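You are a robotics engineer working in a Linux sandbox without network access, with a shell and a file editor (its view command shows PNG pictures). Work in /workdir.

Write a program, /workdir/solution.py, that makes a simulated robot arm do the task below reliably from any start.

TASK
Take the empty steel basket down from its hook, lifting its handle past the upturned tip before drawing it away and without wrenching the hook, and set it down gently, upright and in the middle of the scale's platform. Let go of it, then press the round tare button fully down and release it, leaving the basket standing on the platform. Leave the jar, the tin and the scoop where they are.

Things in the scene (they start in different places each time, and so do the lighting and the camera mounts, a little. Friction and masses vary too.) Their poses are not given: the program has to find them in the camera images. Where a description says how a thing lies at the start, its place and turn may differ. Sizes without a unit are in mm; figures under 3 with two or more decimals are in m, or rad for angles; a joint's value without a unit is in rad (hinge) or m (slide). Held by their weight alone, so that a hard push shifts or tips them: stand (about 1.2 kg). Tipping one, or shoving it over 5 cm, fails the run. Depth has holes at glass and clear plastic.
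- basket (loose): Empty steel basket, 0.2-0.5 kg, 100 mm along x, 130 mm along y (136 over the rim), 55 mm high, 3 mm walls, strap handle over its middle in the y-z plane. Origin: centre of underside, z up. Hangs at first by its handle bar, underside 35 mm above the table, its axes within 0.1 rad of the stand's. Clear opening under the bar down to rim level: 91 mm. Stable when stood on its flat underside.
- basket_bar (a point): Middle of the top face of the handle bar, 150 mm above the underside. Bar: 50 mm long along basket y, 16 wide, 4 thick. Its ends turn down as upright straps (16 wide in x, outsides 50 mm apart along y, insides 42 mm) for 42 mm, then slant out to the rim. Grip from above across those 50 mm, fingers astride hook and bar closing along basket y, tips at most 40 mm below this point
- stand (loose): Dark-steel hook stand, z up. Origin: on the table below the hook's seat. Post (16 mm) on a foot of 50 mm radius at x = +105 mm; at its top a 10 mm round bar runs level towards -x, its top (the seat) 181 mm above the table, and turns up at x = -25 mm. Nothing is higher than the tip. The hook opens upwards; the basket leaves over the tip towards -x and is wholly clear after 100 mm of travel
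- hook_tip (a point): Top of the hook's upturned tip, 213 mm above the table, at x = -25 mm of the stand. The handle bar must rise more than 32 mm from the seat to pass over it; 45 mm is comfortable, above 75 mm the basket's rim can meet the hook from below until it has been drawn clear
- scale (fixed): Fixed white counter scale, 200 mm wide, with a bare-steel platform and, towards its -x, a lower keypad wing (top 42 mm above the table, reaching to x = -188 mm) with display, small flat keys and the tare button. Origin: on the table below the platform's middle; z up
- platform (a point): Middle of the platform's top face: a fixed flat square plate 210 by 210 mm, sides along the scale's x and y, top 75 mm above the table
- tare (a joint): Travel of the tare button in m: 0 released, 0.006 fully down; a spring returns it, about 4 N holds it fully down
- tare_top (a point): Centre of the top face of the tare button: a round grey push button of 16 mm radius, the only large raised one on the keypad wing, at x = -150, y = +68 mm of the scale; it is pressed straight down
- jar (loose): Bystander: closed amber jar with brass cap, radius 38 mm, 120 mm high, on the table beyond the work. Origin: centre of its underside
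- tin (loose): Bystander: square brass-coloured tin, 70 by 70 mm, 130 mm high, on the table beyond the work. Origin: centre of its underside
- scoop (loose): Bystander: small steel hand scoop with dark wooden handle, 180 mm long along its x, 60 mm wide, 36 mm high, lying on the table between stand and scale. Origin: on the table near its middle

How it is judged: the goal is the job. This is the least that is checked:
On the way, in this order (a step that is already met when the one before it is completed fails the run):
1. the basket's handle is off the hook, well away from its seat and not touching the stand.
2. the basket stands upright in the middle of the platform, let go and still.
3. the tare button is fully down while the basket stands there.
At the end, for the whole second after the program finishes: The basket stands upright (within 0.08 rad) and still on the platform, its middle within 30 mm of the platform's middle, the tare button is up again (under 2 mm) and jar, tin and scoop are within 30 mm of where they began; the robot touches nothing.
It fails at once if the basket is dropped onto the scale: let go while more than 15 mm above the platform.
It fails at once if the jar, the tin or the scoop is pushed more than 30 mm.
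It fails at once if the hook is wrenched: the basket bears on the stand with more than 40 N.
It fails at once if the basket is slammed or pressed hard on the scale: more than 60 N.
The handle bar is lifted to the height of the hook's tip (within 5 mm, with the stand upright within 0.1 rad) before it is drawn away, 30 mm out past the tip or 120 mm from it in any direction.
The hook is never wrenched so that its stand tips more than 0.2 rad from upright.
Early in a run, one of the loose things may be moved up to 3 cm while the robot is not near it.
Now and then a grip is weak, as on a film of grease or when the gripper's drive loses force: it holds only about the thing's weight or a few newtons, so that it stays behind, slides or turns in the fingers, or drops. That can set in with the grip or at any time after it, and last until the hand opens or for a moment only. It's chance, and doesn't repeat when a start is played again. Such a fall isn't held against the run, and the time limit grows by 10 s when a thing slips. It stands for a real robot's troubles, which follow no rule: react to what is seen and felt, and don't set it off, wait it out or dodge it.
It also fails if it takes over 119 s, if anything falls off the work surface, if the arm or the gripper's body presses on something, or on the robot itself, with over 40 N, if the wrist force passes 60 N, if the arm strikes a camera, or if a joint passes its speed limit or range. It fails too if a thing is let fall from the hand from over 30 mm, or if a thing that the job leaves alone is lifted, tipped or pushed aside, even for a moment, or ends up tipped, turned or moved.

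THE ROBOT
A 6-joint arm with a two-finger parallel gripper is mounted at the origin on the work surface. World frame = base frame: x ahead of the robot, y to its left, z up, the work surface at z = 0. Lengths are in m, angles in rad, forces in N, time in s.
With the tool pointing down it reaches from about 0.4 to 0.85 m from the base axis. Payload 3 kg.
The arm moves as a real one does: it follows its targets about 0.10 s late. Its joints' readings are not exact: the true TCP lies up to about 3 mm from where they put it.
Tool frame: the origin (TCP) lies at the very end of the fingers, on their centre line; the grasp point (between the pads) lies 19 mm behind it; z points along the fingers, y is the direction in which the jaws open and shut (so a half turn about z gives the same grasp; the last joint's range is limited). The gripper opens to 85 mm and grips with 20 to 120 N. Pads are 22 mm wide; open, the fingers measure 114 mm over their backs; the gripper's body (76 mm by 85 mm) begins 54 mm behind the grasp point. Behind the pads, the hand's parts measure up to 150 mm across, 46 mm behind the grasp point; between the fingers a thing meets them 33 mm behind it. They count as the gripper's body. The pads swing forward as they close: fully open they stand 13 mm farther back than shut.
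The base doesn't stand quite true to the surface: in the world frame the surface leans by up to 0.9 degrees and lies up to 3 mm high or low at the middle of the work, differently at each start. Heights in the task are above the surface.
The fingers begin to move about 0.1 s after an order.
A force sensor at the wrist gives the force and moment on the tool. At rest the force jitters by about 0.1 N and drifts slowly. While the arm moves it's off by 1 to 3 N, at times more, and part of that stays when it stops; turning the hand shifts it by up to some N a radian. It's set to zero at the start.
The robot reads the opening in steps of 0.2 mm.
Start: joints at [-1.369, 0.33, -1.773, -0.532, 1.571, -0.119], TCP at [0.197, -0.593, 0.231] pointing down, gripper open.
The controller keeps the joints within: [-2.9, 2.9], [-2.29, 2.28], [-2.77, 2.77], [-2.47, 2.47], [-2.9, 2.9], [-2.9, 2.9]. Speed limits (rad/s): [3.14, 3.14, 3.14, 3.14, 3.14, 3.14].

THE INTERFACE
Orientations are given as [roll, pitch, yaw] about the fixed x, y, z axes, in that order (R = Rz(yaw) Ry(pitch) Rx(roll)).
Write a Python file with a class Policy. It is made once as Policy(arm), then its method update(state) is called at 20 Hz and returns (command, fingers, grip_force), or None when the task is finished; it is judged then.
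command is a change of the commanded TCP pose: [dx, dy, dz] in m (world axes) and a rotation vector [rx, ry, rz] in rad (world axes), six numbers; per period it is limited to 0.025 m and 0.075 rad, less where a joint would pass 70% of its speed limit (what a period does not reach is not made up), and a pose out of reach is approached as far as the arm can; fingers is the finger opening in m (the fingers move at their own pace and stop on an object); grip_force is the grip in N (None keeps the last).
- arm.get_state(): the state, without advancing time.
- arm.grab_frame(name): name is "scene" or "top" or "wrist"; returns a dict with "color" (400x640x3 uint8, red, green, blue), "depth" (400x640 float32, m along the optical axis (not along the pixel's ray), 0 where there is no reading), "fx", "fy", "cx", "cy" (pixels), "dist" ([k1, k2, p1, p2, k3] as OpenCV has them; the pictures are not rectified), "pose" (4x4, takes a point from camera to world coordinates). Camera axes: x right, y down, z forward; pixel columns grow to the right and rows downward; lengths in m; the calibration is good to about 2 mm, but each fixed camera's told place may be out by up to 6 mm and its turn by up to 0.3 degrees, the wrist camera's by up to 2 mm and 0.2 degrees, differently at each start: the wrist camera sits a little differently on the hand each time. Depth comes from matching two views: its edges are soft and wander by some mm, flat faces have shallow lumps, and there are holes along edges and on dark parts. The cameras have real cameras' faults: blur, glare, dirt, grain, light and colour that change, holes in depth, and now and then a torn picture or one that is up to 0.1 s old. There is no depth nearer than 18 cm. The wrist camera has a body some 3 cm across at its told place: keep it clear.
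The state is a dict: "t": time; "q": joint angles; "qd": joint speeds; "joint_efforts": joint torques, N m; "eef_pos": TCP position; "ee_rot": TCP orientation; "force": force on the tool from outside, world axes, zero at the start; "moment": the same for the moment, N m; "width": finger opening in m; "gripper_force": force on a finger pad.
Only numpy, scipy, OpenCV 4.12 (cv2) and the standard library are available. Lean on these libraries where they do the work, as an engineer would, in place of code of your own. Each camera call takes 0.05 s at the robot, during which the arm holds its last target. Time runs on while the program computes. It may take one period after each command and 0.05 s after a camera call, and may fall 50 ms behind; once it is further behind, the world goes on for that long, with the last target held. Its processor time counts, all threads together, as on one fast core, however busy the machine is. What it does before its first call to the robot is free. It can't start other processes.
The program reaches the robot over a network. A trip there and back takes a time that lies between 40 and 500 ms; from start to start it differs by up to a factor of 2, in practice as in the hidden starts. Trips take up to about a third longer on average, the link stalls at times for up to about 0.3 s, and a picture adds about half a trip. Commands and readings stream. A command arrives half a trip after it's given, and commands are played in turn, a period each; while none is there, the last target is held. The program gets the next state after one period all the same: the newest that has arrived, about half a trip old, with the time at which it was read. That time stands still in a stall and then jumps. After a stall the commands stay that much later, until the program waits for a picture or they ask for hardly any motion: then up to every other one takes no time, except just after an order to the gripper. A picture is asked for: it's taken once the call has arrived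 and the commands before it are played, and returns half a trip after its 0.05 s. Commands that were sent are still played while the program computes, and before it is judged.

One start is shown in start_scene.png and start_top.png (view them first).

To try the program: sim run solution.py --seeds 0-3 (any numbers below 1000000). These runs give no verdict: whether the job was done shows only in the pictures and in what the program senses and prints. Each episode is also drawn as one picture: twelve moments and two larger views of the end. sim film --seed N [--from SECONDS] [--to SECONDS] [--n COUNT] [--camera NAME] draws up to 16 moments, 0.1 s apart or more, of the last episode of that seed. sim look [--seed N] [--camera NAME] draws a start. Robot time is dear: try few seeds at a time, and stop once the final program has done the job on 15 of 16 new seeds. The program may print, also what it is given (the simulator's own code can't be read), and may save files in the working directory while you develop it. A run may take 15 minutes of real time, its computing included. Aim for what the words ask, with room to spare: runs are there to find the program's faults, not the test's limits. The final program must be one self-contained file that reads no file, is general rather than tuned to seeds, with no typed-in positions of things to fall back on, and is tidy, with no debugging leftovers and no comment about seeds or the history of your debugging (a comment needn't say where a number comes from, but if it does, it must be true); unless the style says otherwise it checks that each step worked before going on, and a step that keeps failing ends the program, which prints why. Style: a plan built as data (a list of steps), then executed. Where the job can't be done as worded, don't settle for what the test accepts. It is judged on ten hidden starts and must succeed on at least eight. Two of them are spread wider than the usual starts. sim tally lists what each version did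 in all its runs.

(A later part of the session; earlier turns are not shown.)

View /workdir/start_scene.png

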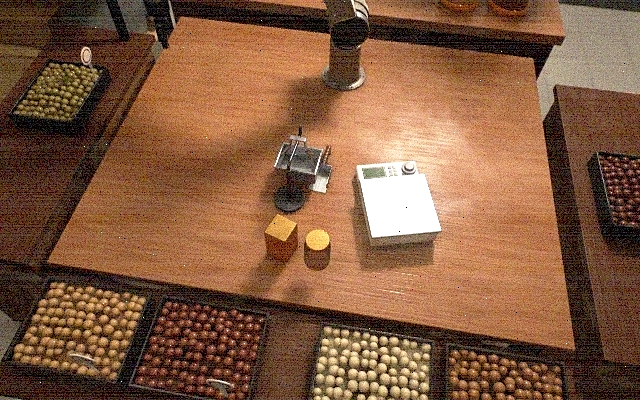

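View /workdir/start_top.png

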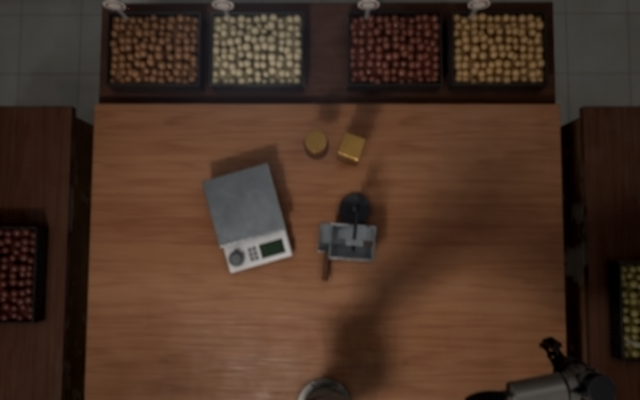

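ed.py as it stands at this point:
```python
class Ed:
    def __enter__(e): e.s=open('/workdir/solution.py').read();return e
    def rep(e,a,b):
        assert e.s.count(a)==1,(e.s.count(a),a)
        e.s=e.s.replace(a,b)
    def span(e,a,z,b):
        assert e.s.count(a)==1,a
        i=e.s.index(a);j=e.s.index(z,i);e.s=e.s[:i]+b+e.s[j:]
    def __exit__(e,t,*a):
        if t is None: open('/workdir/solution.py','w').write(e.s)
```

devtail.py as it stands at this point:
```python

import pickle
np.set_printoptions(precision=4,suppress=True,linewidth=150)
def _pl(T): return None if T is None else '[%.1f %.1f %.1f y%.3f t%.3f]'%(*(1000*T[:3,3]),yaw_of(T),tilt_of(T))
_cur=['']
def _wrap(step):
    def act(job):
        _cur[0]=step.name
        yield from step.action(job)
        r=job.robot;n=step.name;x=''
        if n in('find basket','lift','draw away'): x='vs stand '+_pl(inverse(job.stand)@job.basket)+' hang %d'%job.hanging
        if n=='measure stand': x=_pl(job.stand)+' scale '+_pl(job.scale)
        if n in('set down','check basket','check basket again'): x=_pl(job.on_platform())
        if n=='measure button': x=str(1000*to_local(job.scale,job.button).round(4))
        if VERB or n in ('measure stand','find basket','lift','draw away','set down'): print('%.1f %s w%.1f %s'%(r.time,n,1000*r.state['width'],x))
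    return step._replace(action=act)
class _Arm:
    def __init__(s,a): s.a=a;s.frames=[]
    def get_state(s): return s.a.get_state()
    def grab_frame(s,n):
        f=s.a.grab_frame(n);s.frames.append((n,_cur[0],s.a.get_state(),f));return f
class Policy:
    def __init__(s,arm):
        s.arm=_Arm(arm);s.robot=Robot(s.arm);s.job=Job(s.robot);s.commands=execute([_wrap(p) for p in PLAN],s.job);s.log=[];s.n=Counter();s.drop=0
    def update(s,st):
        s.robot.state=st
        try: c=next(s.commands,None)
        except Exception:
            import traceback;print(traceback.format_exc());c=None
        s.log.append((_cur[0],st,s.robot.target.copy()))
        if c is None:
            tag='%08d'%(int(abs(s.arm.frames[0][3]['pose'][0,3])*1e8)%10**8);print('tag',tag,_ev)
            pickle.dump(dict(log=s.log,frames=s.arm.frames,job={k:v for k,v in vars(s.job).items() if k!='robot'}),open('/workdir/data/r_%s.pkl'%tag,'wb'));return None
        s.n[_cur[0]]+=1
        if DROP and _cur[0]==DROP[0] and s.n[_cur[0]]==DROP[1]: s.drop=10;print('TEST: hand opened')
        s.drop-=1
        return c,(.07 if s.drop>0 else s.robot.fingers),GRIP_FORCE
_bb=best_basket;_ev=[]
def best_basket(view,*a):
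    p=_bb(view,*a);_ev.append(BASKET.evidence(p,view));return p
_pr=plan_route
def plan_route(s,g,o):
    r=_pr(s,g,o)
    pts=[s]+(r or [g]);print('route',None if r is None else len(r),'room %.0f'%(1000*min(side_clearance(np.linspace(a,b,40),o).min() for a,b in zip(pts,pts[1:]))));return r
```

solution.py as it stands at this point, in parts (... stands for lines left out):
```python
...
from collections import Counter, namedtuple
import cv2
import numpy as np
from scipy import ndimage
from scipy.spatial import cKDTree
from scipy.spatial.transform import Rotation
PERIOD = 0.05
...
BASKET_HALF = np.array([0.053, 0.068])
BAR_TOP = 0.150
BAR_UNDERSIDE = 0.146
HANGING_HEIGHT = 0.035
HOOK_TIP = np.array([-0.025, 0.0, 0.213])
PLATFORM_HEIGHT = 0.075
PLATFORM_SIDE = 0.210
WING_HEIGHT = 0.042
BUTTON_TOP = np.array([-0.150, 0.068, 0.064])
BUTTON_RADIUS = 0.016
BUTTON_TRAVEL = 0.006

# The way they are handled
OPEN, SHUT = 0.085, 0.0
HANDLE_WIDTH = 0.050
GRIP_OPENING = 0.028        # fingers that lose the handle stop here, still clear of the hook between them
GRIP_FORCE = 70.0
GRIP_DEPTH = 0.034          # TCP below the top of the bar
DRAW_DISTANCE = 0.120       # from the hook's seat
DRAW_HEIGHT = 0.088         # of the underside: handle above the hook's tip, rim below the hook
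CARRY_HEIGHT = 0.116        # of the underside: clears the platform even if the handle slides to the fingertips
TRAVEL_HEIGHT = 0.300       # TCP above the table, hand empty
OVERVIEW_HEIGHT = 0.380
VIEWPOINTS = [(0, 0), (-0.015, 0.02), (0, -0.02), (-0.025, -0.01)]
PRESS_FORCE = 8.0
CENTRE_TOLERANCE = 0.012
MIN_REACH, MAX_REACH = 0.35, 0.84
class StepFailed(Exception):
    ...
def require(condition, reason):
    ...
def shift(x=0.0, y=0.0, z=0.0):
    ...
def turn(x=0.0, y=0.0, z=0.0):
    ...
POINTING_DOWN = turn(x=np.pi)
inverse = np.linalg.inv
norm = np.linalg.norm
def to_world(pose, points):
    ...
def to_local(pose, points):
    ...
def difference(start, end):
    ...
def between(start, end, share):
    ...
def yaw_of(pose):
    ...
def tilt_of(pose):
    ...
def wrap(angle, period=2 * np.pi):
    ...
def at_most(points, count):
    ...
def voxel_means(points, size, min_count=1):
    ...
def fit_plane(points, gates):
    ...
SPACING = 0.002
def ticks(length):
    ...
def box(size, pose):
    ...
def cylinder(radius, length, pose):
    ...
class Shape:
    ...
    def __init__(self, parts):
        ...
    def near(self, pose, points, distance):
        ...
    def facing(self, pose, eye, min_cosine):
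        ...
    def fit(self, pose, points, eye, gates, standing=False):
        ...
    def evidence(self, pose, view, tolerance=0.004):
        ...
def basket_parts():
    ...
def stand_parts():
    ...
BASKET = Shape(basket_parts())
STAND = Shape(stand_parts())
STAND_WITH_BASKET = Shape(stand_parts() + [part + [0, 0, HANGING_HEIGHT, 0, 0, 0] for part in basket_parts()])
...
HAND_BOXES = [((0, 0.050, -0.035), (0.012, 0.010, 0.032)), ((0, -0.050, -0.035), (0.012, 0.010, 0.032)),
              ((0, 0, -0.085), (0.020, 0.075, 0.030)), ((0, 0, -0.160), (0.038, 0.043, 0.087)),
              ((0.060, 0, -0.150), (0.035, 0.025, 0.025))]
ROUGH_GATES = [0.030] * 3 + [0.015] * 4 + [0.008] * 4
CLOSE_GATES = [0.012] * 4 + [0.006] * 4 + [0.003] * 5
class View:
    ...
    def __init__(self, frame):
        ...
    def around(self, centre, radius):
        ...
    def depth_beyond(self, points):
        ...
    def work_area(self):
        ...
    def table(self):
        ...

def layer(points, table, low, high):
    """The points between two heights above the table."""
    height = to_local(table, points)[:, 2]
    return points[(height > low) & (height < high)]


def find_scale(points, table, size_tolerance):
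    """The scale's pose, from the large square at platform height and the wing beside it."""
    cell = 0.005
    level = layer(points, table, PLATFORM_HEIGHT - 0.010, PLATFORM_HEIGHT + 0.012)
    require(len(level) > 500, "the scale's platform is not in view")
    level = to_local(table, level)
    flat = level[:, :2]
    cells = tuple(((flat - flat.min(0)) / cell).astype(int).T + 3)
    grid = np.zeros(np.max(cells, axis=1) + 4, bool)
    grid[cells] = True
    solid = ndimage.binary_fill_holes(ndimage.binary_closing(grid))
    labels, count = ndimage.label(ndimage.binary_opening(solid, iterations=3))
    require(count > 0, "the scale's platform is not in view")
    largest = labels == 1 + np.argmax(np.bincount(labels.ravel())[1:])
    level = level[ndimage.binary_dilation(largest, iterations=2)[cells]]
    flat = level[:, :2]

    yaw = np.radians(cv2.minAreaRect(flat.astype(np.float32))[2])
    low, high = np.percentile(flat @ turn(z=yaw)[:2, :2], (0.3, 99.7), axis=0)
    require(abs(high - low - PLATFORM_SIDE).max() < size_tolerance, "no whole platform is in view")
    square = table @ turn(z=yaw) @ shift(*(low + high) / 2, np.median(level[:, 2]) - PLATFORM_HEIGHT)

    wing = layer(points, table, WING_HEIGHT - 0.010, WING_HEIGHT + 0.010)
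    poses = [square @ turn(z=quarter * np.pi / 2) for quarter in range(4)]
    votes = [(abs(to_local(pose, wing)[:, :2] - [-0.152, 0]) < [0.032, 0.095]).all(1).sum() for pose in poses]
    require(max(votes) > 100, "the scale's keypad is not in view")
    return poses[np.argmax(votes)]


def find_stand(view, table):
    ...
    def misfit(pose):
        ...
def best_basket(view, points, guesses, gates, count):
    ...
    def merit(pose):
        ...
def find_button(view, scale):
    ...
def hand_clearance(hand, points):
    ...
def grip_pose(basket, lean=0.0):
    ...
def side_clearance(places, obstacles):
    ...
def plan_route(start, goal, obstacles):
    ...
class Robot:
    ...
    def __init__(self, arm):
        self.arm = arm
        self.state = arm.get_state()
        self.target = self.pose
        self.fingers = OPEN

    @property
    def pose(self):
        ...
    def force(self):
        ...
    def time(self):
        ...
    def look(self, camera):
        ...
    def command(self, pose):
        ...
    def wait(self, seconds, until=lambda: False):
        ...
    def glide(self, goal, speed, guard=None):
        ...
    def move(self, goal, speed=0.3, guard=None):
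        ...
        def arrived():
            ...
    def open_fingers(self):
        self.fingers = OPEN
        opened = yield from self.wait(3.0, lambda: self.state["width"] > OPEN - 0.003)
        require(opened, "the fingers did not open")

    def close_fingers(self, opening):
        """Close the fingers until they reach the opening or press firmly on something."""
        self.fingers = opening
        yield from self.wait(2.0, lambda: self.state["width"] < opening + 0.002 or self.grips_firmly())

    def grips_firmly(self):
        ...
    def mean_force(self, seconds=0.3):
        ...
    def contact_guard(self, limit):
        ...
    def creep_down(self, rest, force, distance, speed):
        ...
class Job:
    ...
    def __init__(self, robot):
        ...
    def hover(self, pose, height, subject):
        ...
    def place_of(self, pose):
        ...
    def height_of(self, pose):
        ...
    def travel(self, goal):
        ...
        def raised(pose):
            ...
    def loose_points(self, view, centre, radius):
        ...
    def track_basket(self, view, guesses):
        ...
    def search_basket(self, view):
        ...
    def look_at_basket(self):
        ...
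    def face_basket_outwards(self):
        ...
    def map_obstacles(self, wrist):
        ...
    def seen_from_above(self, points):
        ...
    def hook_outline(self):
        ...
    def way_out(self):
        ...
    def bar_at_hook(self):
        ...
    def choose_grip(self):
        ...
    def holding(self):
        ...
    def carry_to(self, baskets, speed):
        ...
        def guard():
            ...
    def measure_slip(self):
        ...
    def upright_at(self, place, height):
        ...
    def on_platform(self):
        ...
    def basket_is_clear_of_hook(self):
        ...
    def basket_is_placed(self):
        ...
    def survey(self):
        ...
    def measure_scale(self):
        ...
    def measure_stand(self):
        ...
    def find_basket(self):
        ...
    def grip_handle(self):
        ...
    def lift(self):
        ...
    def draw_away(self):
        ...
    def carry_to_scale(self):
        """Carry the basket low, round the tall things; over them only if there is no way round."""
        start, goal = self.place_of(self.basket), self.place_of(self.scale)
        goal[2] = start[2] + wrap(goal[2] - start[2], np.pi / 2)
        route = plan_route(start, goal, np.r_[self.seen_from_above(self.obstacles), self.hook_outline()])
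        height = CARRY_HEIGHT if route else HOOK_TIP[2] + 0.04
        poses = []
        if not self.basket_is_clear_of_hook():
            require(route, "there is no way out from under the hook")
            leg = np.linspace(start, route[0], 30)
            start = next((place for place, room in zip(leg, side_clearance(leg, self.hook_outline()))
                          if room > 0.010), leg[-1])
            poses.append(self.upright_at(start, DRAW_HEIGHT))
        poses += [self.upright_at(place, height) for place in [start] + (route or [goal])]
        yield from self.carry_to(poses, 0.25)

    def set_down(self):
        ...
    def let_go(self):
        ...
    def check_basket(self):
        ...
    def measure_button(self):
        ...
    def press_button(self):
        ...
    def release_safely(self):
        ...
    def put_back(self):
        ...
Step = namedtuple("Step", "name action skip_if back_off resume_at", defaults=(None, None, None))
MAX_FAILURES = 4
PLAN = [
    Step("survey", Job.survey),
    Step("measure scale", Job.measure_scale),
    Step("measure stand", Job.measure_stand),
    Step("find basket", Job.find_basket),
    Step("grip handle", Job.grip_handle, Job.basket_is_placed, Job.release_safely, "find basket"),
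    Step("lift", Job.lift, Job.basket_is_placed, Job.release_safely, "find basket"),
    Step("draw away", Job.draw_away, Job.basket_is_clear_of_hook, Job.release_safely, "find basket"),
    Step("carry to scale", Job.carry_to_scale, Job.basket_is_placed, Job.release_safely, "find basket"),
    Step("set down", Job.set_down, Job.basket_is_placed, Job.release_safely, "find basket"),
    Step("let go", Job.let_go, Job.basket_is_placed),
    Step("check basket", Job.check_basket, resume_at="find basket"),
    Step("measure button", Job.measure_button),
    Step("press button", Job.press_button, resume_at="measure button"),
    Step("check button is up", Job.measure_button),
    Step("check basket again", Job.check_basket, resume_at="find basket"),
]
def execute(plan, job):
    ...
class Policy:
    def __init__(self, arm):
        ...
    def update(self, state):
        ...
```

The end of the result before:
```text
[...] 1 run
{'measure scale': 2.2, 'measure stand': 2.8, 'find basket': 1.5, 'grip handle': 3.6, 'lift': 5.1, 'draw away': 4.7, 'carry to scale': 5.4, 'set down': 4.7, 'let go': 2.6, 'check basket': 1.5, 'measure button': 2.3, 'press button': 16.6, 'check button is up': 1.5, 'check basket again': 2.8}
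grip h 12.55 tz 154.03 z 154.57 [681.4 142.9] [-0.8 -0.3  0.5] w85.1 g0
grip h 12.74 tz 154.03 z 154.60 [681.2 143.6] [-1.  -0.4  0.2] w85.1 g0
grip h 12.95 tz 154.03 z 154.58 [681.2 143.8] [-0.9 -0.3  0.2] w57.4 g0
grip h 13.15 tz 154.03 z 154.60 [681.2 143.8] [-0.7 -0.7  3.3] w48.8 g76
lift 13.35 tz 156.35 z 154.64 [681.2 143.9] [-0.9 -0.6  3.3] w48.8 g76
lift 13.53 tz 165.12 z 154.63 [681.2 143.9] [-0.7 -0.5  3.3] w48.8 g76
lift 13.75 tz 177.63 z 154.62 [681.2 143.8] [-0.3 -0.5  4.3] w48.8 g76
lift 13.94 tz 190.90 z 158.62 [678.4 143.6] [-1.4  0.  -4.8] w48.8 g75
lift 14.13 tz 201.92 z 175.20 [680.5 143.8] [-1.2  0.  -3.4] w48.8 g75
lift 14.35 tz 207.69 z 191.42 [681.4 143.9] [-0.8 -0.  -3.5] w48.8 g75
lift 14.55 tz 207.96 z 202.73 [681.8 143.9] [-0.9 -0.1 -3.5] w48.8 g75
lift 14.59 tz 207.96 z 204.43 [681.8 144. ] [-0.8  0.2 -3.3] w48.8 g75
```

```bash
cd /workdir; python3 - <<'E'
from ed import Ed
with Ed() as e:
    e.rep('''        goal[2] = start[2] + wrap(goal[2] - start[2], np.pi / 2)
''','''        outwards = np.arctan2(goal[1], goal[0])
        easy_yaw = np.clip(start[2], outwards - 1.0, outwards + 1.0)  # well within the last joint's range
        goal[2] = easy_yaw + wrap(goal[2] - easy_yaw, np.pi / 2)
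''')
E
sed -n '/^class Job/,$p' solution.py; awk 'length>120' solution.py | wc -l; python3 -c "import solution"
```

```text
class Job:
    """What is known of the scene, and the steps that act on it."""

    def __init__(self, robot):
        self.robot = robot
        self.table = self.scale = self.stand = self.basket = self.button = None
        self.obstacles = None   # points on the jar, the tin and anything else as tall
        self.in_hand = None     # the basket's pose in the tool frame
        self.hanging = True
        self.looks = Counter()

    # -- helpers

    def hover(self, pose, height, subject):
        """A TCP pose for looking down on a pose; it differs at each look at a subject, to get round glare."""
        offset = VIEWPOINTS[self.looks[subject] % len(VIEWPOINTS)]
        self.looks[subject] += 1
        return self.upright_at(self.place_of(pose), height) @ shift(*offset) @ POINTING_DOWN

    def place_of(self, pose):
        """A pose's place on the table: x, y and yaw."""
        local = inverse(self.table) @ pose
        return np.r_[local[:2, 3], yaw_of(local)]

    def height_of(self, pose):
        return to_local(self.table, pose[:3, 3])[2]

    def travel(self, goal):
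        """Take the empty hand to a pose, passing above everything on the table."""
        def raised(pose):
            return shift(z=max(0, TRAVEL_HEIGHT - self.height_of(pose))) @ pose

        if norm(difference(self.robot.target, goal)[:2]) > 0.06:
            yield from self.robot.glide(raised(self.robot.target), 0.3)
            yield from self.robot.glide(raised(goal), 0.4)
        yield from self.robot.move(goal)

    def loose_points(self, view, centre, radius):
        """Points near a place that belong to neither table, scale nor stand."""
        points = voxel_means(layer(view.around(centre, radius), self.table, 0.006, 0.45), 0.002)
        x, y, z = to_local(self.scale, points).T
        top = np.where(x > -0.110, PLATFORM_HEIGHT, WING_HEIGHT) + 0.006
        on_scale = (x > -0.193) & (x < 0.110) & (abs(y) < 0.110) & (z < top)
        return points[~on_scale & ~STAND.near(self.stand, points, 0.003)]

    def track_basket(self, view, guesses):
        points = self.loose_points(view, to_world(guesses[0], [0, 0, 0.05]), 0.10)
        return best_basket(view, points, guesses, ROUGH_GATES[3:], 800)

    def search_basket(self, view):
        """Find the basket however it lies, near the place where it was last known."""
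        points = self.loose_points(view, self.basket[:3, 3], 0.22)
        if len(self.obstacles):
            points = points[cKDTree(self.obstacles[:, :2]).query(points[:, :2])[0] > 0.012]
        upper = voxel_means(layer(points, self.table, 0.042, 0.30), 0.008)
        require(len(upper) > 20, "the basket is not in view")
        centre = shift(*np.percentile(upper, (5, 95), axis=0).mean(0))
        centre[2, 3] = np.median(upper[:, 2])
        tilts = [np.eye(4)] + [turn(**{axis: angle}) for axis in "xy" for angle in (0.6, 1.2, 1.8)]
        guesses = [centre @ turn(z=yaw) @ tilt @ shift(z=-0.05)
                   for tilt in tilts for yaw in np.radians(np.arange(0, 360, 36))]
        points = points[norm(points - centre[:3, 3], axis=1) < 0.13]
        return best_basket(view, points, guesses, [0.05] * 3 + ROUGH_GATES, 300)

    def look_at_basket(self):
        middle = self.basket @ shift(z=BAR_TOP / 2)
        yield from self.travel(self.hover(middle, max(self.height_of(middle) + 0.155, 0.265), "basket"))
        return self.robot.look("wrist")

    def face_basket_outwards(self):
        """Note whether the basket hangs, and call its front the side towards the post or away from the base."""
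        x, y, z = self.bar_at_hook()
        self.hanging = -0.035 < x < 0.10 and abs(y) < 0.03 and z > 0.165
        ahead = self.stand[:2, 0] if self.hanging else self.basket[:2, 3]
        if abs(wrap(yaw_of(self.basket) - np.arctan2(ahead[1], ahead[0]))) > 0.65 * np.pi:
            self.basket = self.basket @ turn(z=np.pi)

    def map_obstacles(self, wrist):
        """Note what stands as high as the carried basket, apart from basket and stand."""
        scene = self.robot.look("scene")
        found = []
        for view, table, margin in ((wrist, self.table, 0.010), (scene, scene.table(), 0.028)):
            points = voxel_means(layer(view.work_area(), table, 0.100, 0.145), 0.012, min_count=6)
            found.append(points[~BASKET.near(self.basket, points, margin) & ~STAND.near(self.stand, points, margin)])
        self.obstacles = voxel_means(np.vstack(found), 0.012)

    def seen_from_above(self, points):
        return voxel_means(to_local(self.table, points) * [1, 1, 0], 0.008)

    def hook_outline(self):
        return self.seen_from_above(to_world(self.stand, STAND.points[STAND.points[:, 2] > DRAW_HEIGHT]))

    def way_out(self):
        """The direction in which the basket leaves the hook, as a change of place."""
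        return -np.r_[(inverse(self.table) @ self.stand)[:2, 0], 0]

    def bar_at_hook(self):
        """The middle of the handle bar's underside, in the stand's frame."""
        return to_local(self.stand, to_world(self.basket, [0, 0, BAR_UNDERSIDE]))

    def choose_grip(self):
        """Straight from above, unless the basket has toppled or something is in the way."""
        if self.hanging:  # it may be swinging, so go by its bar
            bar = self.basket @ shift(z=BAR_TOP)
            return grip_pose(self.upright_at(self.place_of(bar), self.height_of(bar) - BAR_TOP))
        stand = to_world(self.stand, STAND.points[::5])
        scale = to_world(self.scale, box((0.21, 0.21, 0.075), shift(z=0.0375))[::13, :3])
        things = np.r_[stand, scale, self.obstacles]
        leans = np.radians(np.arange(-60, 61, 5))
        for lean in sorted(leans, key=lambda a: a ** 2 + tilt_of(grip_pose(self.basket, a) @ POINTING_DOWN) ** 2):
            grip = grip_pose(self.basket, lean)
            room = min(hand_clearance(grip @ shift(z=-back), things) for back in np.linspace(0, 0.12, 7))
            lowest = min(self.height_of(grip @ shift(*centre)) - abs(grip[2, :3]) @ half
                         for centre, half in HAND_BOXES)
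            if min(room, lowest) > 0.004 and tilt_of(grip @ POINTING_DOWN) < 1.1:
                return grip
        raise StepFailed("the basket lies so that the hand cannot get at its handle")

    def holding(self):
        return abs(self.robot.state["width"] - HANDLE_WIDTH) < 0.006

    def carry_to(self, baskets, speed):
        """Take the held basket through some poses, stopping if it is lost or meets something."""
        no_contact = self.robot.contact_guard(20.0)

        def guard():
            require(self.holding(), "the basket slipped out of the fingers")
            self.basket = self.robot.pose @ self.in_hand
            no_contact()

        for basket in baskets[:-1]:
            yield from self.robot.glide(basket @ inverse(self.in_hand), speed, guard)
        yield from self.robot.move(baskets[-1] @ inverse(self.in_hand), speed, guard)

    def measure_slip(self):
        """See how the basket now sits in the hand; returns how far its bar has moved there."""
        view = self.robot.look("wrist")
        require(self.holding(), "the basket slipped out of the fingers")
        expected = self.robot.pose @ self.in_hand
        try:
            self.basket = self.track_basket(view, [expected])
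        except StepFailed:
            pivot = shift(z=BAR_TOP - GRIP_DEPTH / 2)
            guesses = [shift(z=-drop) @ expected @ pivot @ turn(y=swing) @ inverse(pivot)
                       for drop in (0, 0.012, 0.024) for swing in (0, -0.25, 0.25)]
            self.basket = self.track_basket(self.robot.look("wrist"), guesses)
        self.in_hand = inverse(self.robot.pose) @ self.basket
        return norm(to_world(self.basket, [0, 0, BAR_TOP]) - to_world(expected, [0, 0, BAR_TOP]))

    def upright_at(self, place, height):
        return self.table @ shift(place[0], place[1], height) @ turn(z=place[2])

    def on_platform(self):
        """The basket's pose relative to the middle of the platform's top."""
        return inverse(self.scale @ shift(z=PLATFORM_HEIGHT)) @ self.basket

    # -- conditions

    def basket_is_clear_of_hook(self):
        place = self.place_of(self.basket @ shift(z=BAR_TOP / 2))
        return side_clearance(place[None], self.hook_outline())[0] > 0.010

    def basket_is_placed(self):
        local = self.on_platform()
        return (self.in_hand is None and norm(local[:2, 3]) < CENTRE_TOLERANCE
                and abs(local[2, 3]) < 0.006 and tilt_of(local) < 0.05)

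    # -- steps

    def survey(self):
        """Find the table, the scale and the stand roughly, with a fixed camera."""
        self.looks["survey"] += 1
        view = self.robot.look("top" if self.looks["survey"] % 2 else "scene")
        self.table = view.table()
        self.scale = find_scale(view.work_area(), self.table, 0.025)
        self.stand = find_stand(view, self.table)
        self.basket = self.stand @ shift(z=HANGING_HEIGHT)
        yield from self.robot.open_fingers()

    def measure_scale(self):
        yield from self.travel(self.hover(self.scale @ shift(x=-0.020), OVERVIEW_HEIGHT, "scale"))
        view = self.robot.look("wrist")
        self.scale = find_scale(view.around(self.scale[:3, 3], 0.25), view.table(), 0.010)

    def measure_stand(self):
        yield from self.travel(self.hover(self.stand, 0.33, "stand"))
        view = self.robot.look("wrist")
        self.table = view.table()
        stand = find_stand(view, self.table)
        points = voxel_means(layer(view.around(stand[:3, 3], 0.18), self.table, 0.006, 0.225), 0.002)
        self.stand = STAND.fit(stand, points, view.eye, CLOSE_GATES, standing=True)
        self.basket = self.track_basket(view, [self.stand @ shift(z=HANGING_HEIGHT)])
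        self.map_obstacles(view)

    def find_basket(self):
        """Look where the basket should be; if it is not there, search from higher up."""
        view = yield from self.look_at_basket()
        try:
            self.basket = self.track_basket(view, [self.basket])
        except StepFailed:
            yield from self.travel(self.hover(self.basket @ shift(x=0.02), OVERVIEW_HEIGHT, "search"))
            self.basket = self.search_basket(self.robot.look("wrist"))
            self.face_basket_outwards()
            view = yield from self.look_at_basket()
            self.basket = self.track_basket(view, [self.basket])

        points = voxel_means(layer(view.around(self.stand[:3, 3], 0.18), self.table, 0.006, 0.225), 0.002)
        points = points[~BASKET.near(self.basket, points, 0.003)]
        stand = STAND.fit(self.stand, points, view.eye, CLOSE_GATES, standing=True)
        if STAND.evidence(stand, view)[0] > max(STAND.evidence(self.stand, view)[0], 300):
            self.stand = stand
        self.face_basket_outwards()

    def grip_handle(self):
        robot = self.robot
        grip = self.choose_grip()
        yield from robot.open_fingers()
        yield from self.travel(grip @ shift(z=-0.08 if self.hanging else -0.12))
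        yield from robot.move(grip, 0.08, robot.contact_guard(7.0))
        yield from robot.close_fingers(GRIP_OPENING)
        yield from robot.wait(0.15)
        require(self.holding(), "the fingers did not close on the handle")
        require(robot.grips_firmly(), "the grip is weak")
        self.in_hand = inverse(robot.pose) @ self.basket

    def lift(self):
        """Lift the basket and hold it upright; near the hook, only to where it can be drawn out."""
        place = self.place_of(self.basket @ shift(z=BAR_TOP / 2))
        if self.basket_is_clear_of_hook():
            lifted = self.upright_at(place, CARRY_HEIGHT)
        else:
            lifted = self.upright_at(place + (0 if self.hanging else 0.03) * self.way_out(), DRAW_HEIGHT)
        rise = to_world(lifted, [0, 0, BAR_TOP])[2] - to_world(self.basket, [0, 0, BAR_TOP])[2]
        straight_up = [] if self.hanging else [shift(z=0.7 * rise) @ self.basket]
        yield from self.carry_to(straight_up + [lifted], 0.07 if self.hanging else 0.15)
        slip = self.measure_slip()
        if self.hanging:
            require(slip < 0.006, "the basket slid in the fingers")
            require(self.robot.grips_firmly(), "the grip is weak")
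            require(self.bar_at_hook()[2] > HOOK_TIP[2] + 0.008, "the handle is not above the hook's tip")

    def draw_away(self):
        """Draw the basket out along the hook, as far as there is room."""
        distance = DRAW_DISTANCE + self.bar_at_hook()[0]
        places = self.place_of(self.basket) + np.linspace(0, distance, 13)[:, None] * self.way_out()
        room = side_clearance(places, self.seen_from_above(self.obstacles))
        free = (room > min(0.008, room[0] - 0.002)) & (norm(places[:, :2], axis=1) > MIN_REACH - 0.03)
        drawn = self.upright_at(places[max(np.cumprod(free).sum() - 1, 0)], DRAW_HEIGHT)
        require(to_local(self.stand, drawn[:3, 3])[0] < HOOK_TIP[0] - 0.02, "there is no room to draw the basket out")
        yield from self.carry_to([drawn], 0.15)
        self.hanging = False

    def carry_to_scale(self):
        """Carry the basket low, round the tall things; over them only if there is no way round."""
        start, goal = self.place_of(self.basket), self.place_of(self.scale)
        outwards = np.arctan2(goal[1], goal[0])
        easy_yaw = np.clip(start[2], outwards - 1.0, outwards + 1.0)  # well within the last joint's range
        goal[2] = easy_yaw + wrap(goal[2] - easy_yaw, np.pi / 2)
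        route = plan_route(start, goal, np.r_[self.seen_from_above(self.obstacles), self.hook_outline()])
        height = CARRY_HEIGHT if route else HOOK_TIP[2] + 0.04
        poses = []
        if not self.basket_is_clear_of_hook():
            require(route, "there is no way out from under the hook")
            leg = np.linspace(start, route[0], 30)
            start = next((place for place, room in zip(leg, side_clearance(leg, self.hook_outline()))
                          if room > 0.010), leg[-1])
            poses.append(self.upright_at(start, DRAW_HEIGHT))
        poses += [self.upright_at(place, height) for place in [start] + (route or [goal])]
        yield from self.carry_to(poses, 0.25)

    def set_down(self):
        """Lower the basket to just above the platform, then on until the platform takes its weight."""
        robot = self.robot
        self.measure_slip()
        standing = self.scale @ shift(z=PLATFORM_HEIGHT) @ turn(z=yaw_of(self.on_platform()))
        yield from self.carry_to([standing @ shift(z=0.0025)], 0.05)
        rest = yield from robot.mean_force()
        touched = yield from robot.creep_down(rest, 1.5, 0.008, 0.0009)
        self.measure_slip()
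        gap = self.on_platform()[2, 3]
        require(gap < (0.005 if touched else 0.002), "the basket has not reached the platform")

    def let_go(self):
        yield from self.robot.open_fingers()
        self.in_hand = None
        yield from self.robot.move(self.robot.target @ shift(z=-0.10), 0.2)

    def check_basket(self):
        yield from self.find_basket()
        require(self.basket_is_placed(), "the basket does not stand upright in the middle of the platform")

    def measure_button(self):
        self.robot.fingers = SHUT
        above = self.scale @ shift(*BUTTON_TOP) @ shift(x=-0.012)
        yield from self.travel(self.hover(above, 0.145, "button"))
        self.button = find_button(self.robot.look("wrist"), self.scale)

    def press_button(self):
        """Press with the shut fingertips until the button meets its stop, then come up again."""
        robot = self.robot
        top = self.scale @ POINTING_DOWN
        top[:3, 3] = self.button
        yield from robot.close_fingers(SHUT)
        yield from robot.move(top @ shift(z=-0.008), 0.12, robot.contact_guard(10.0))
        rest = yield from robot.mean_force()
        yield from robot.move(top @ shift(z=0.6 * BUTTON_TRAVEL), 0.02, robot.contact_guard(20.0))
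        stopped = yield from robot.creep_down(rest, PRESS_FORCE, 0.008, 0.0007)
        held = (yield from robot.mean_force())[2] - rest[2]
        travel = to_local(top, robot.pose[:3, 3])[2]
        yield from robot.move(top @ shift(z=-0.03), 0.08)
        require(stopped and held > 0.7 * PRESS_FORCE, "the tare button's stop was not felt")
        require(travel > BUTTON_TRAVEL - 0.004, "the tare button did not go down")

    # -- ways of backing off

    def release_safely(self):
        """Rest the basket on what is below it if it is still held, then open and withdraw."""
        robot = self.robot
        yield from robot.wait(0.6)
        if self.in_hand is not None and self.holding():
            try:
                yield from self.put_back()
            except StepFailed as failure:
                require(not self.holding(), f"the basket cannot be put down safely: {failure}")
        yield from self.let_go()

    def put_back(self):
        self.measure_slip()
        bar = self.bar_at_hook()
        if self.hanging and bar[0] > HOOK_TIP[0] + 0.013:
            drop = bar[2] - HANGING_HEIGHT - BAR_UNDERSIDE
        else:
            require(norm(self.on_platform()[:2, 3]) < 0.04, "it is above neither the hook's seat nor the platform")
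            drop = self.on_platform()[2, 3] - 0.002
        yield from self.carry_to([shift(z=0.001 - drop) @ self.basket], 0.05)


# ---------------------------------------------------------------- the plan

Step = namedtuple("Step", "name action skip_if back_off resume_at", defaults=(None, None, None))
MAX_FAILURES = 4

PLAN = [
    Step("survey", Job.survey),
    Step("measure scale", Job.measure_scale),
    Step("measure stand", Job.measure_stand),
    Step("find basket", Job.find_basket),
    Step("grip handle", Job.grip_handle, Job.basket_is_placed, Job.release_safely, "find basket"),
    Step("lift", Job.lift, Job.basket_is_placed, Job.release_safely, "find basket"),
    Step("draw away", Job.draw_away, Job.basket_is_clear_of_hook, Job.release_safely, "find basket"),
    Step("carry to scale", Job.carry_to_scale, Job.basket_is_placed, Job.release_safely, "find basket"),
    Step("set down", Job.set_down, Job.basket_is_placed, Job.release_safely, "find basket"),
    Step("let go", Job.let_go, Job.basket_is_placed),
    Step("check basket", Job.check_basket, resume_at="find basket"),
    Step("measure button", Job.measure_button),
    Step("press button", Job.press_button, resume_at="measure button"),
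    Step("check button is up", Job.measure_button),
    Step("check basket again", Job.check_basket, resume_at="find basket"),
]


def execute(plan, job):
    """Run the steps in turn; a step that keeps failing ends the run."""
    names = [step.name for step in plan]
    failures = Counter()
    index = 0
    while index < len(plan):
        step = plan[index]
        try:
            if not (step.skip_if and step.skip_if(job)):
                yield from step.action(job)
            index += 1
        except StepFailed as failure:
            print(f"{job.robot.time:.1f} s: '{step.name}' failed: {failure}")
            failures[step.name] += 1
            try:
                if step.back_off:
                    yield from step.back_off(job)
                require(failures[step.name] < MAX_FAILURES, f"'{step.name}' keeps failing: {failure}")
            except StepFailed as reason:
                print(f"Giving up: {reason}")
                return
            index = names.index(step.resume_at or step.name)
    print(f"{job.robot.time:.1f} s: done; the basket stands "
          f"{1000 * norm(job.on_platform()[:2, 3]):.0f} mm from the platform's middle and tare was pressed")


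class Policy:
    def __init__(self, arm):
        self.robot = Robot(arm)
        self.commands = execute(PLAN, Job(self.robot))

    def update(self, state):
        self.robot.state = state
        command = next(self.commands, None)
        return None if command is None else (command, self.robot.fingers, GRIP_FORCE)
0
```

```bash
cd /workdir; python3 - <<'E'
from ed import Ed
with Ed() as e:
    e.rep("GRIP_FORCE = 70.0\n","GRIP_FORCE = 70.0\nLIGHT_GRIP_FORCE = 25.0     # for setting down: the pads slide before the scale is pressed hard\n")
    e.rep("        self.fingers = OPEN\n\n    @property","        self.fingers = OPEN\n        self.grip_force = GRIP_FORCE\n\n    @property")
    e.rep("        self.fingers = opening\n","        self.fingers, self.grip_force = opening, GRIP_FORCE\n")
    e.rep("self.robot.fingers, GRIP_FORCE)","self.robot.fingers, self.robot.grip_force)")
    e.rep("        robot = self.robot\n        self.measure_slip()\n","        robot = self.robot\n        robot.grip_force = LIGHT_GRIP_FORCE\n        yield from robot.wait(0.2)\n        self.measure_slip()\n")
    e.s=e.s.replace("face_basket_outwards","classify_basket")
E
sed -i 's/,GRIP_FORCE$/,s.robot.grip_force/' devtail.py
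cat > off2.py <<'E'
import pickle,glob,numpy as np
from solution import *
rng=np.random.default_rng(0)
def holes(f,fr):
    f=dict(f);n=cv2.GaussianBlur(rng.normal(size=(400,640)),(0,0),7);f['depth']=np.where(n<np.quantile(n,fr),0,f['depth']).astype(np.float32);return f
res=Counter();err={}
for p in sorted(glob.glob('data/r_*.pkl')):
    d=pickle.load(open(p,'rb'));J=d['job']
    fs=[f for n,s,st,f in d['frames'] if s=='measure scale'][0];fb=[f for n,s,st,f in d['frames'] if s=='measure button'][0]
    ft=[f for n,s,st,f in d['frames'] if s=='measure stand'][0]
    s0=find_stand(View(ft),View(ft).table())
    for fr in (0,.2,.4,.6):
        for k,fn in dict(scale=lambda:(lambda v:norm(find_scale(v.around(J['scale'][:3,3],.25),v.table(),.01)[:3,3]-J['scale'][:3,3]))(View(holes(fs,fr))),
                         btn=lambda:norm(find_button(View(holes(fb,fr)),J['scale'])-J['button']),
                         stand=lambda:(lambda v:norm(find_stand(v,v.table())[:3,3]-s0[:3,3]))(View(holes(ft,fr)))).items():
            try: e=fn();res[k,fr]+=1;err[k,fr]=max(err.get((k,fr),0),round(1000*e,1))
            except StepFailed: pass
for k in sorted(res): print(k,res[k],err[k])
E
OMP_NUM_THREADS=1 python3 off2.py
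```

```text
('btn', 0) 17 0.9
('btn', 0.2) 17 4.6
('btn', 0.4) 17 2.4
('btn', 0.6) 15 5.8
('scale', 0) 17 0
('scale', 0.2) 17 0.8
('scale', 0.4) 13 1.5
('stand', 0) 17 0
('stand', 0.2) 17 0.3
('stand', 0.4) 17 0.6
('stand', 0.6) 17 0.6
```

```bash
cd /workdir; python3 - <<'E'
from ed import Ed
with Ed() as e:
    e.span("def find_scale","    wing = layer(",'''def largest_patch(points, bridge):
    """The points of the largest broad patch, seen from above; `bridge` cells are grown over gaps."""
    cells = tuple(((points[:, :2] - points[:, :2].min(0)) / 0.005).astype(int).T + bridge)
    grid = np.zeros(np.max(cells, axis=1) + bridge + 1, bool)
    grid[cells] = True
    solid = ndimage.binary_fill_holes(ndimage.binary_closing(grid, iterations=bridge))
    labels, count = ndimage.label(ndimage.binary_opening(solid, iterations=3))
    require(count > 0, "no broad flat face is in view")
    largest = labels == 1 + np.argmax(np.bincount(labels.ravel())[1:])
    return points[ndimage.binary_dilation(largest, iterations=2)[cells]]


def find_scale(points, table, size_tolerance):
    """The scale's pose, from the large square at platform height and the wing beside it."""
    level = to_local(table, layer(points, table, PLATFORM_HEIGHT - 0.010, PLATFORM_HEIGHT + 0.012))
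    require(len(level) > 500, "the scale's platform is not in view")
    for bridge in (1, 3, 6):  # glare tears holes in the steel's depth
        patch = largest_patch(level, bridge)
        yaw = np.radians(cv2.minAreaRect(patch[:, :2].astype(np.float32))[2])
        low, high = np.percentile(patch[:, :2] @ turn(z=yaw)[:2, :2], (0.3, 99.7), axis=0)
        if abs(high - low - PLATFORM_SIDE).max() < size_tolerance:
            break
    else:
        raise StepFailed("no whole platform is in view")
    square = table @ turn(z=yaw) @ shift(*(low + high) / 2, np.median(patch[:, 2]) - PLATFORM_HEIGHT)

''')
E
OMP_NUM_THREADS=1 python3 off2.py | grep scale; for r in 100-103 104-107 108-111 112-115; do sim run solution.py --seeds $r > f_$r.txt & done; wait; cat f_1*.txt | grep -v "printed:"
```

```text
('scale', 0) 17 0
('scale', 0.2) 17 0.8
('scale', 0.4) 17 1.5
('scale', 0.6) 13 10.7
seed 100: ran (54.19 s, 0.72 s of it while the program computed)
  peaks (forces smoothed over 0.04 s; joint_speed as a share of its limit): {'wrist_N': 13.79, 'joint_speed': 0.43}
    52.6 s: done; the basket stands 0 mm from the platform's middle and tare was pressed
seed 101: ran (59.27 s, 0.78 s of it while the program computed)
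  peaks (forces smoothed over 0.04 s; joint_speed as a share of its limit): {'wrist_N': 16.52, 'joint_speed': 0.35}
    57.7 s: done; the basket stands 1 mm from the platform's middle and tare was pressed
seed 102: ran (49.76 s, 0.72 s of it while the program computed)
  peaks (forces smoothed over 0.04 s; joint_speed as a share of its limit): {'wrist_N': 13.59, 'joint_speed': 0.29}
    48.2 s: done; the basket stands 1 mm from the platform's middle and tare was pressed
seed 103: ran (59.76 s, 0.81 s of it while the program computed)
  peaks (forces smoothed over 0.04 s; joint_speed as a share of its limit): {'wrist_N': 17.46, 'joint_speed': 0.3}
    58.2 s: done; the basket stands 0 mm from the platform's middle and tare was pressed
seed 100 drawn, picture: /workdir/pics/film_53_100.png
seed 101 drawn, picture: /workdir/pics/film_53_101.png
seed 102 drawn, picture: /workdir/pics/film_53_102.png
seed 103 drawn, picture: /workdir/pics/film_53_103.png
4 run
seed 104: ran (52.24 s, 0.72 s of it while the program computed)
  peaks (forces smoothed over 0.04 s; joint_speed as a share of its limit): {'wrist_N': 16.2, 'joint_speed': 0.3}
    50.7 s: done; the basket stands 1 mm from the platform's middle and tare was pressed
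seed 105: ran (60.94 s, 0.72 s of it while the program computed)
  peaks (forces smoothed over 0.04 s; joint_speed as a share of its limit): {'wrist_N': 21.08, 'joint_speed': 0.28}
    59.4 s: done; the basket stands 1 mm from the platform's middle and tare was pressed
seed 106: ran (53.38 s, 0.74 s of it while the program computed)
  peaks (forces smoothed over 0.04 s; joint_speed as a share of its limit): {'wrist_N': 16.15, 'joint_speed': 0.28}
    51.9 s: done; the basket stands 0 mm from the platform's middle and tare was pressed
seed 107: ran (51.83 s, 0.75 s of it while the program computed)
  peaks (forces smoothed over 0.04 s; joint_speed as a share of its limit): {'wrist_N': 15.75, 'joint_speed': 0.31}
    50.3 s: done; the basket stands 1 mm from the platform's middle and tare was pressed
seed 104 drawn, picture: /workdir/pics/film_49_104.png
seed 105 drawn, picture: /workdir/pics/film_49_105.png
seed 106 drawn, picture: /workdir/pics/film_49_106.png
seed 107 drawn, picture: /workdir/pics/film_49_107.png
4 run
seed 108: ran (49.33 s, 0.8 s of it while the program computed)
  peaks (forces smoothed over 0.04 s; joint_speed as a share of its limit): {'wrist_N': 13.81, 'joint_speed': 0.35}
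    47.8 s: done; the basket stands 1 mm from the platform's middle and tare was pressed
seed 109: ran (57.24 s, 0.71 s of it while the program computed)
  peaks (forces smoothed over 0.04 s; joint_speed as a share of its limit): {'wrist_N': 19.2, 'joint_speed': 0.3}
    55.7 s: done; the basket stands 1 mm from the platform's middle and tare was pressed
seed 110: ran (51.88 s, 0.87 s of it while the program computed)
  peaks (forces smoothed over 0.04 s; joint_speed as a share of its limit): {'wrist_N': 13.09, 'joint_speed': 0.29}
    50.4 s: done; the basket stands 1 mm from the platform's middle and tare was pressed
seed 111: ran (53.3 s, 0.68 s of it while the program computed)
  peaks (forces smoothed over 0.04 s; joint_speed as a share of its limit): {'wrist_N': 14.99, 'joint_speed': 0.29}
    51.8 s: done; the basket stands 1 mm from the platform's middle and tare was pressed
seed 108 drawn, picture: /workdir/pics/film_51_108.png
seed 109 drawn, picture: /workdir/pics/film_51_109.png
seed 110 drawn, picture: /workdir/pics/film_51_110.png
seed 111 drawn, picture: /workdir/pics/film_51_111.png
4 run
seed 112: ran (51.13 s, 0.76 s of it while the program computed)
  peaks (forces smoothed over 0.04 s; joint_speed as a share of its limit): {'wrist_N': 15.79, 'joint_speed': 0.32}
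    49.6 s: done; the basket stands 1 mm from the platform's middle and tare was pressed
seed 113: ran (49.03 s, 0.75 s of it while the program computed)
  peaks (forces smoothed over 0.04 s; joint_speed as a share of its limit): {'wrist_N': 17.4, 'joint_speed': 0.29}
    47.5 s: done; the basket stands 0 mm from the platform's middle and tare was pressed
seed 114: ran (51.42 s, 0.73 s of it while the program computed)
  peaks (forces smoothed over 0.04 s; joint_speed as a share of its limit): {'wrist_N': 13.6, 'joint_speed': 0.29}
    49.9 s: done; the basket stands 0 mm from the platform's middle and tare was pressed
seed 115: ran (56.1 s, 0.76 s of it while the program computed)
  peaks (forces smoothed over 0.04 s; joint_speed as a share of its limit): {'wrist_N': 15.77, 'joint_speed': 0.31}
    54.6 s: done; the basket stands 1 mm from the platform's middle and tare was pressed
seed 112 drawn, picture: /workdir/pics/film_42_112.png
seed 113 drawn, picture: /workdir/pics/film_42_113.png
seed 114 drawn, picture: /workdir/pics/film_42_114.png
seed 115 drawn, picture: /workdir/pics/film_42_115.png
4 run
```

```bash
cd /workdir; python3 - <<'E'
import cv2,glob,numpy as np
T=[]
for s in range(100,116):
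    im=cv2.imread(glob.glob(f'pics/film_*_{s}.png')[0])
    a=im[0:225,600:900];b=im[450:675,900:1200]
    d=np.clip(cv2.absdiff(a,b).astype(int)*3,0,255).astype(np.uint8)
    c=lambda x:cv2.resize(x[60:190,70:240],(294,225),interpolation=cv2.INTER_CUBIC)
    t=np.hstack([c(b),c(d),cv2.resize(im[675:,:600],(300,225),interpolation=cv2.INTER_AREA)]);cv2.putText(t,str(s),(5,20),0,.6,(0,255,255),2);T.append(t)
cv2.imwrite('pics/m.png',np.vstack([np.hstack(T[i:i+2]) for i in range(0,16,2)]))
E
sim tally | tail -25; sim film --seed 105 --from 16 --to 34 --n 16 --camera wrist; grep -n -i "seed\|pickle\|open(" solution.py
```

View /workdir/pics/m.png

```text
versions 1-5: 26 runs
version 6, dev_24351.py: 1 runs, on seeds 5; peak wrist force 12 N, highest fall 46 mm, largest shift of a thing to be left alone 4 mm
version 7, dev_25736.py: 1 runs, on seeds 12; peak wrist force 9 N, highest fall 82 mm, largest shift of a thing to be left alone 0 mm
version 8, dev_26757.py: 1 runs, on seeds 13; peak wrist force 6 N, highest fall 15 mm, largest shift of a thing to be left alone 60 mm
version 9, dev_27795.py: 1 runs, on seeds 11; peak wrist force 16 N, highest fall 58 mm, largest shift of a thing to be left alone 0 mm
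version 10, dev_27797.py: 1 runs, on seeds 13; peak wrist force 20 N, highest fall 31 mm, largest shift of a thing to be left alone 43 mm
version 11, dev_27796.py: 1 runs, on seeds 12; peak wrist force 16 N, highest fall 74 mm, largest shift of a thing to be left alone 0 mm
version 12, dev_27798.py: 1 runs, on seeds 14; peak wrist force 18 N, highest fall 11 mm, largest shift of a thing to be left alone 0 mm
version 13, dev_2515.py: 1 runs, on seeds 16; peak wrist force 14 N, highest fall 26 mm, largest shift of a thing to be left alone 0 mm
version 14, dev_2516.py: 1 runs, on seeds 6; peak wrist force 16 N, highest fall 0 mm, largest shift of a thing to be left alone 0 mm
version 15, dev_2514.py: 1 runs, on seeds 13; peak wrist force 17 N, highest fall 32 mm, largest shift of a thing to be left alone 0 mm
version 16, dev_2513.py: 1 runs, on seeds 15; peak wrist force 20 N, highest fall 30 mm, largest shift of a thing to be left alone 0 mm
version 17, solution.py as it stands: 16 runs, on seeds 100-115; peak wrist force 21 N, highest fall 0 mm, largest shift of a thing to be left alone 0 mm
picture: /workdir/pics/part_2_105.png
```

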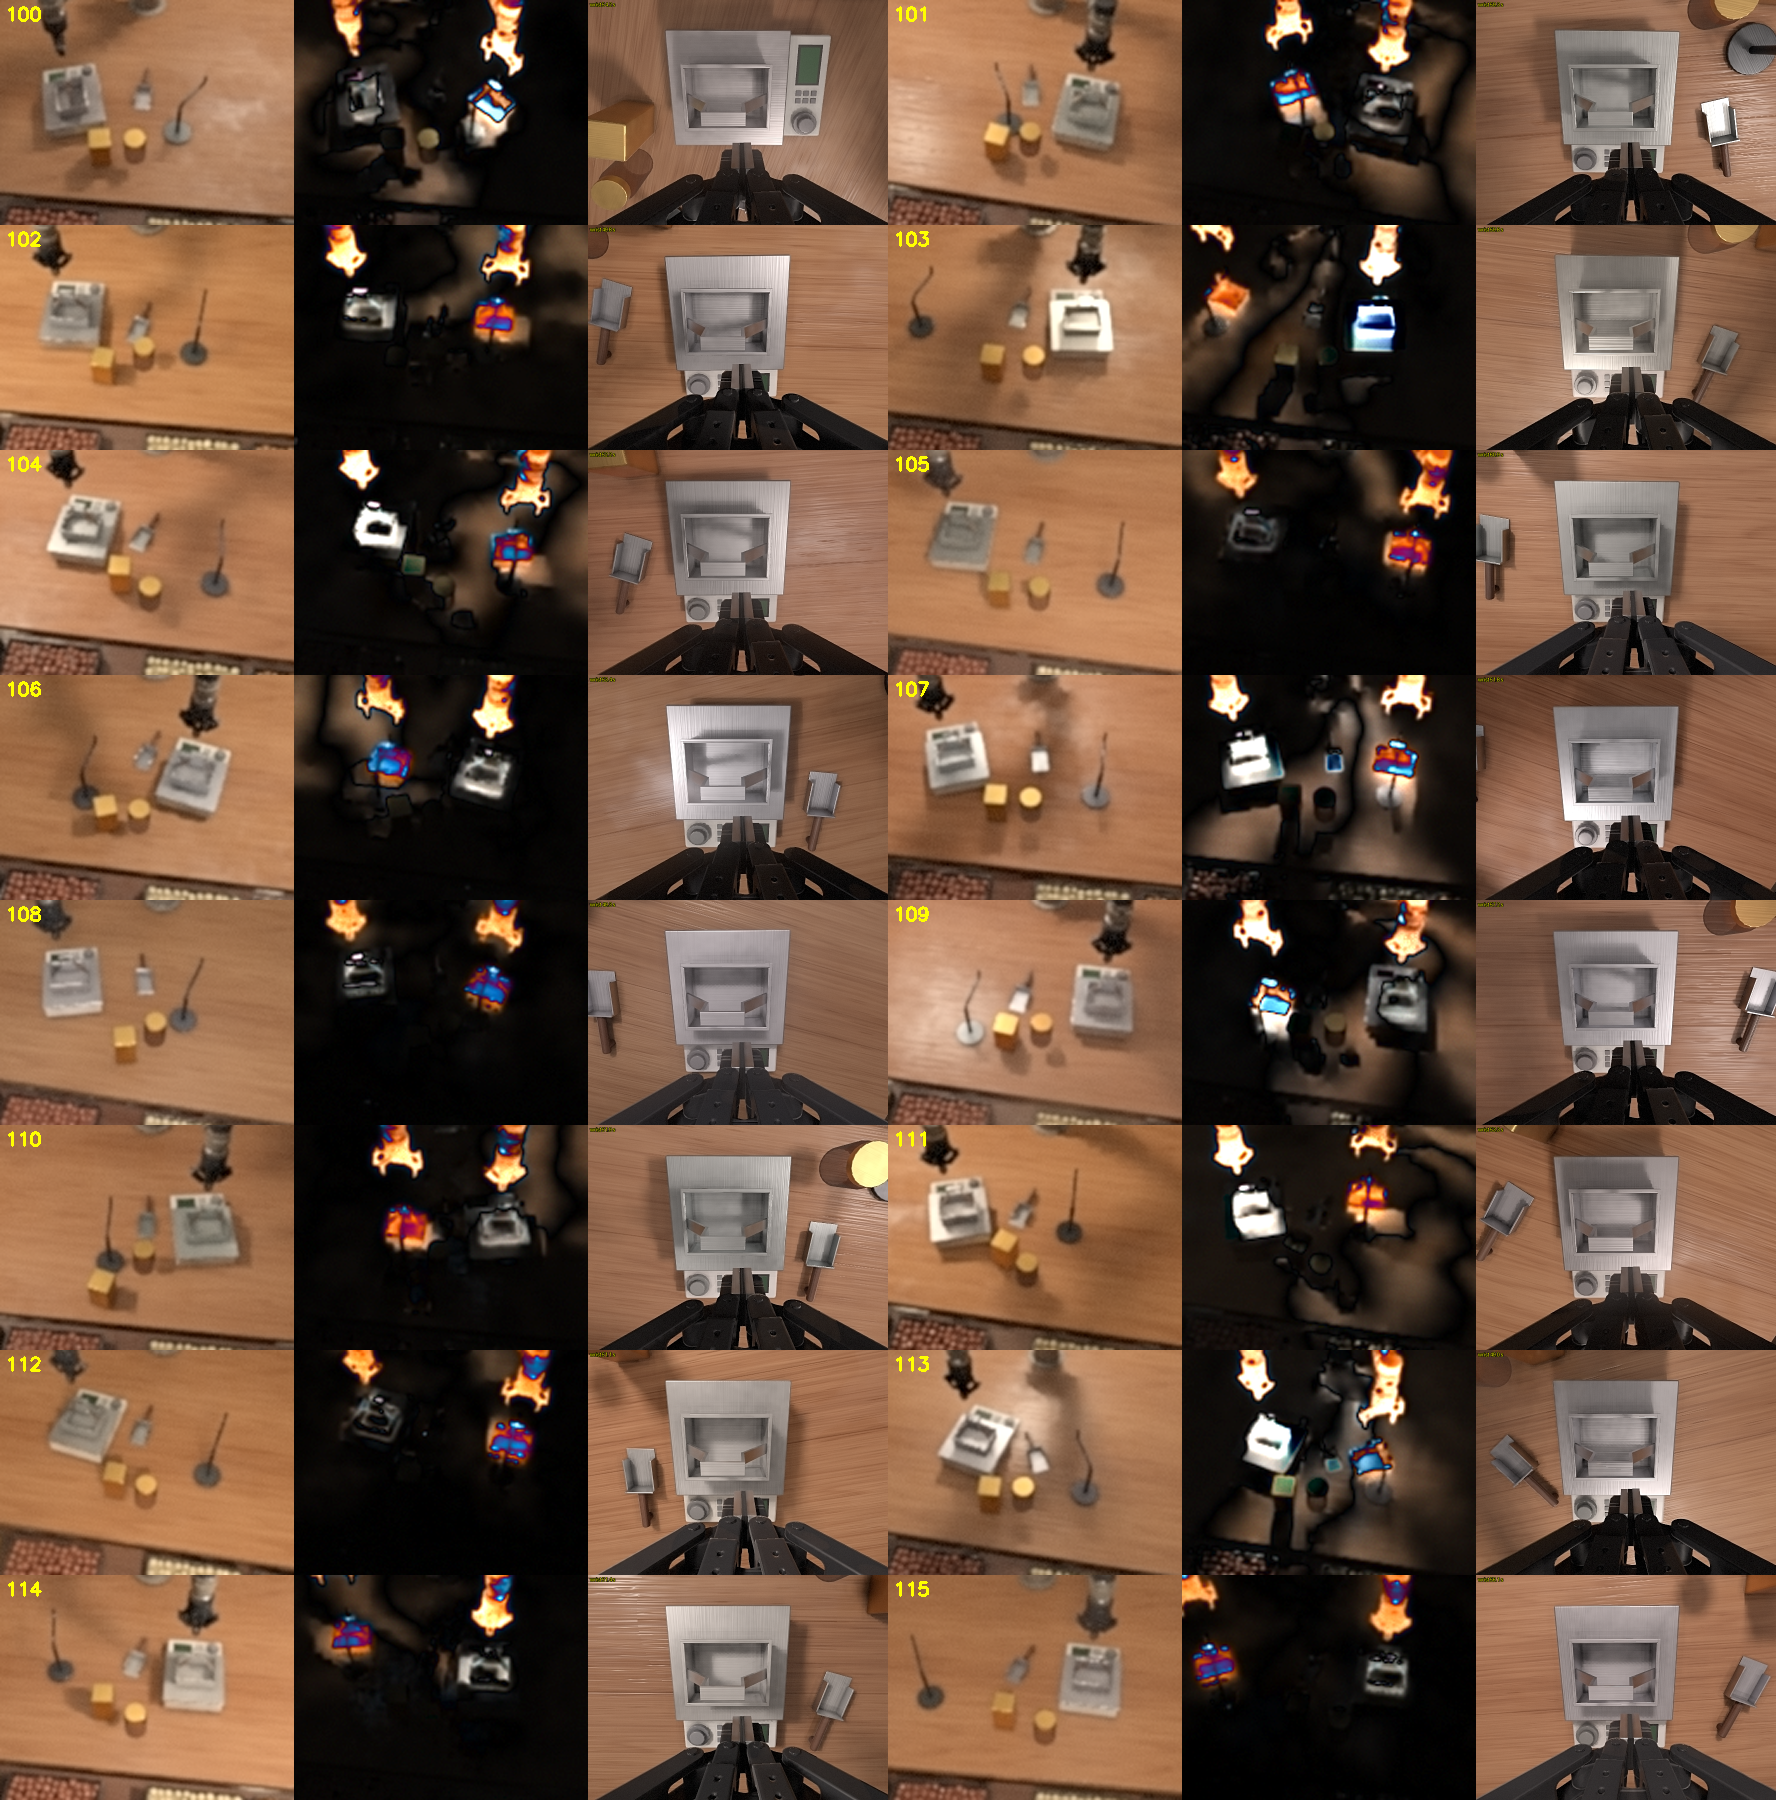

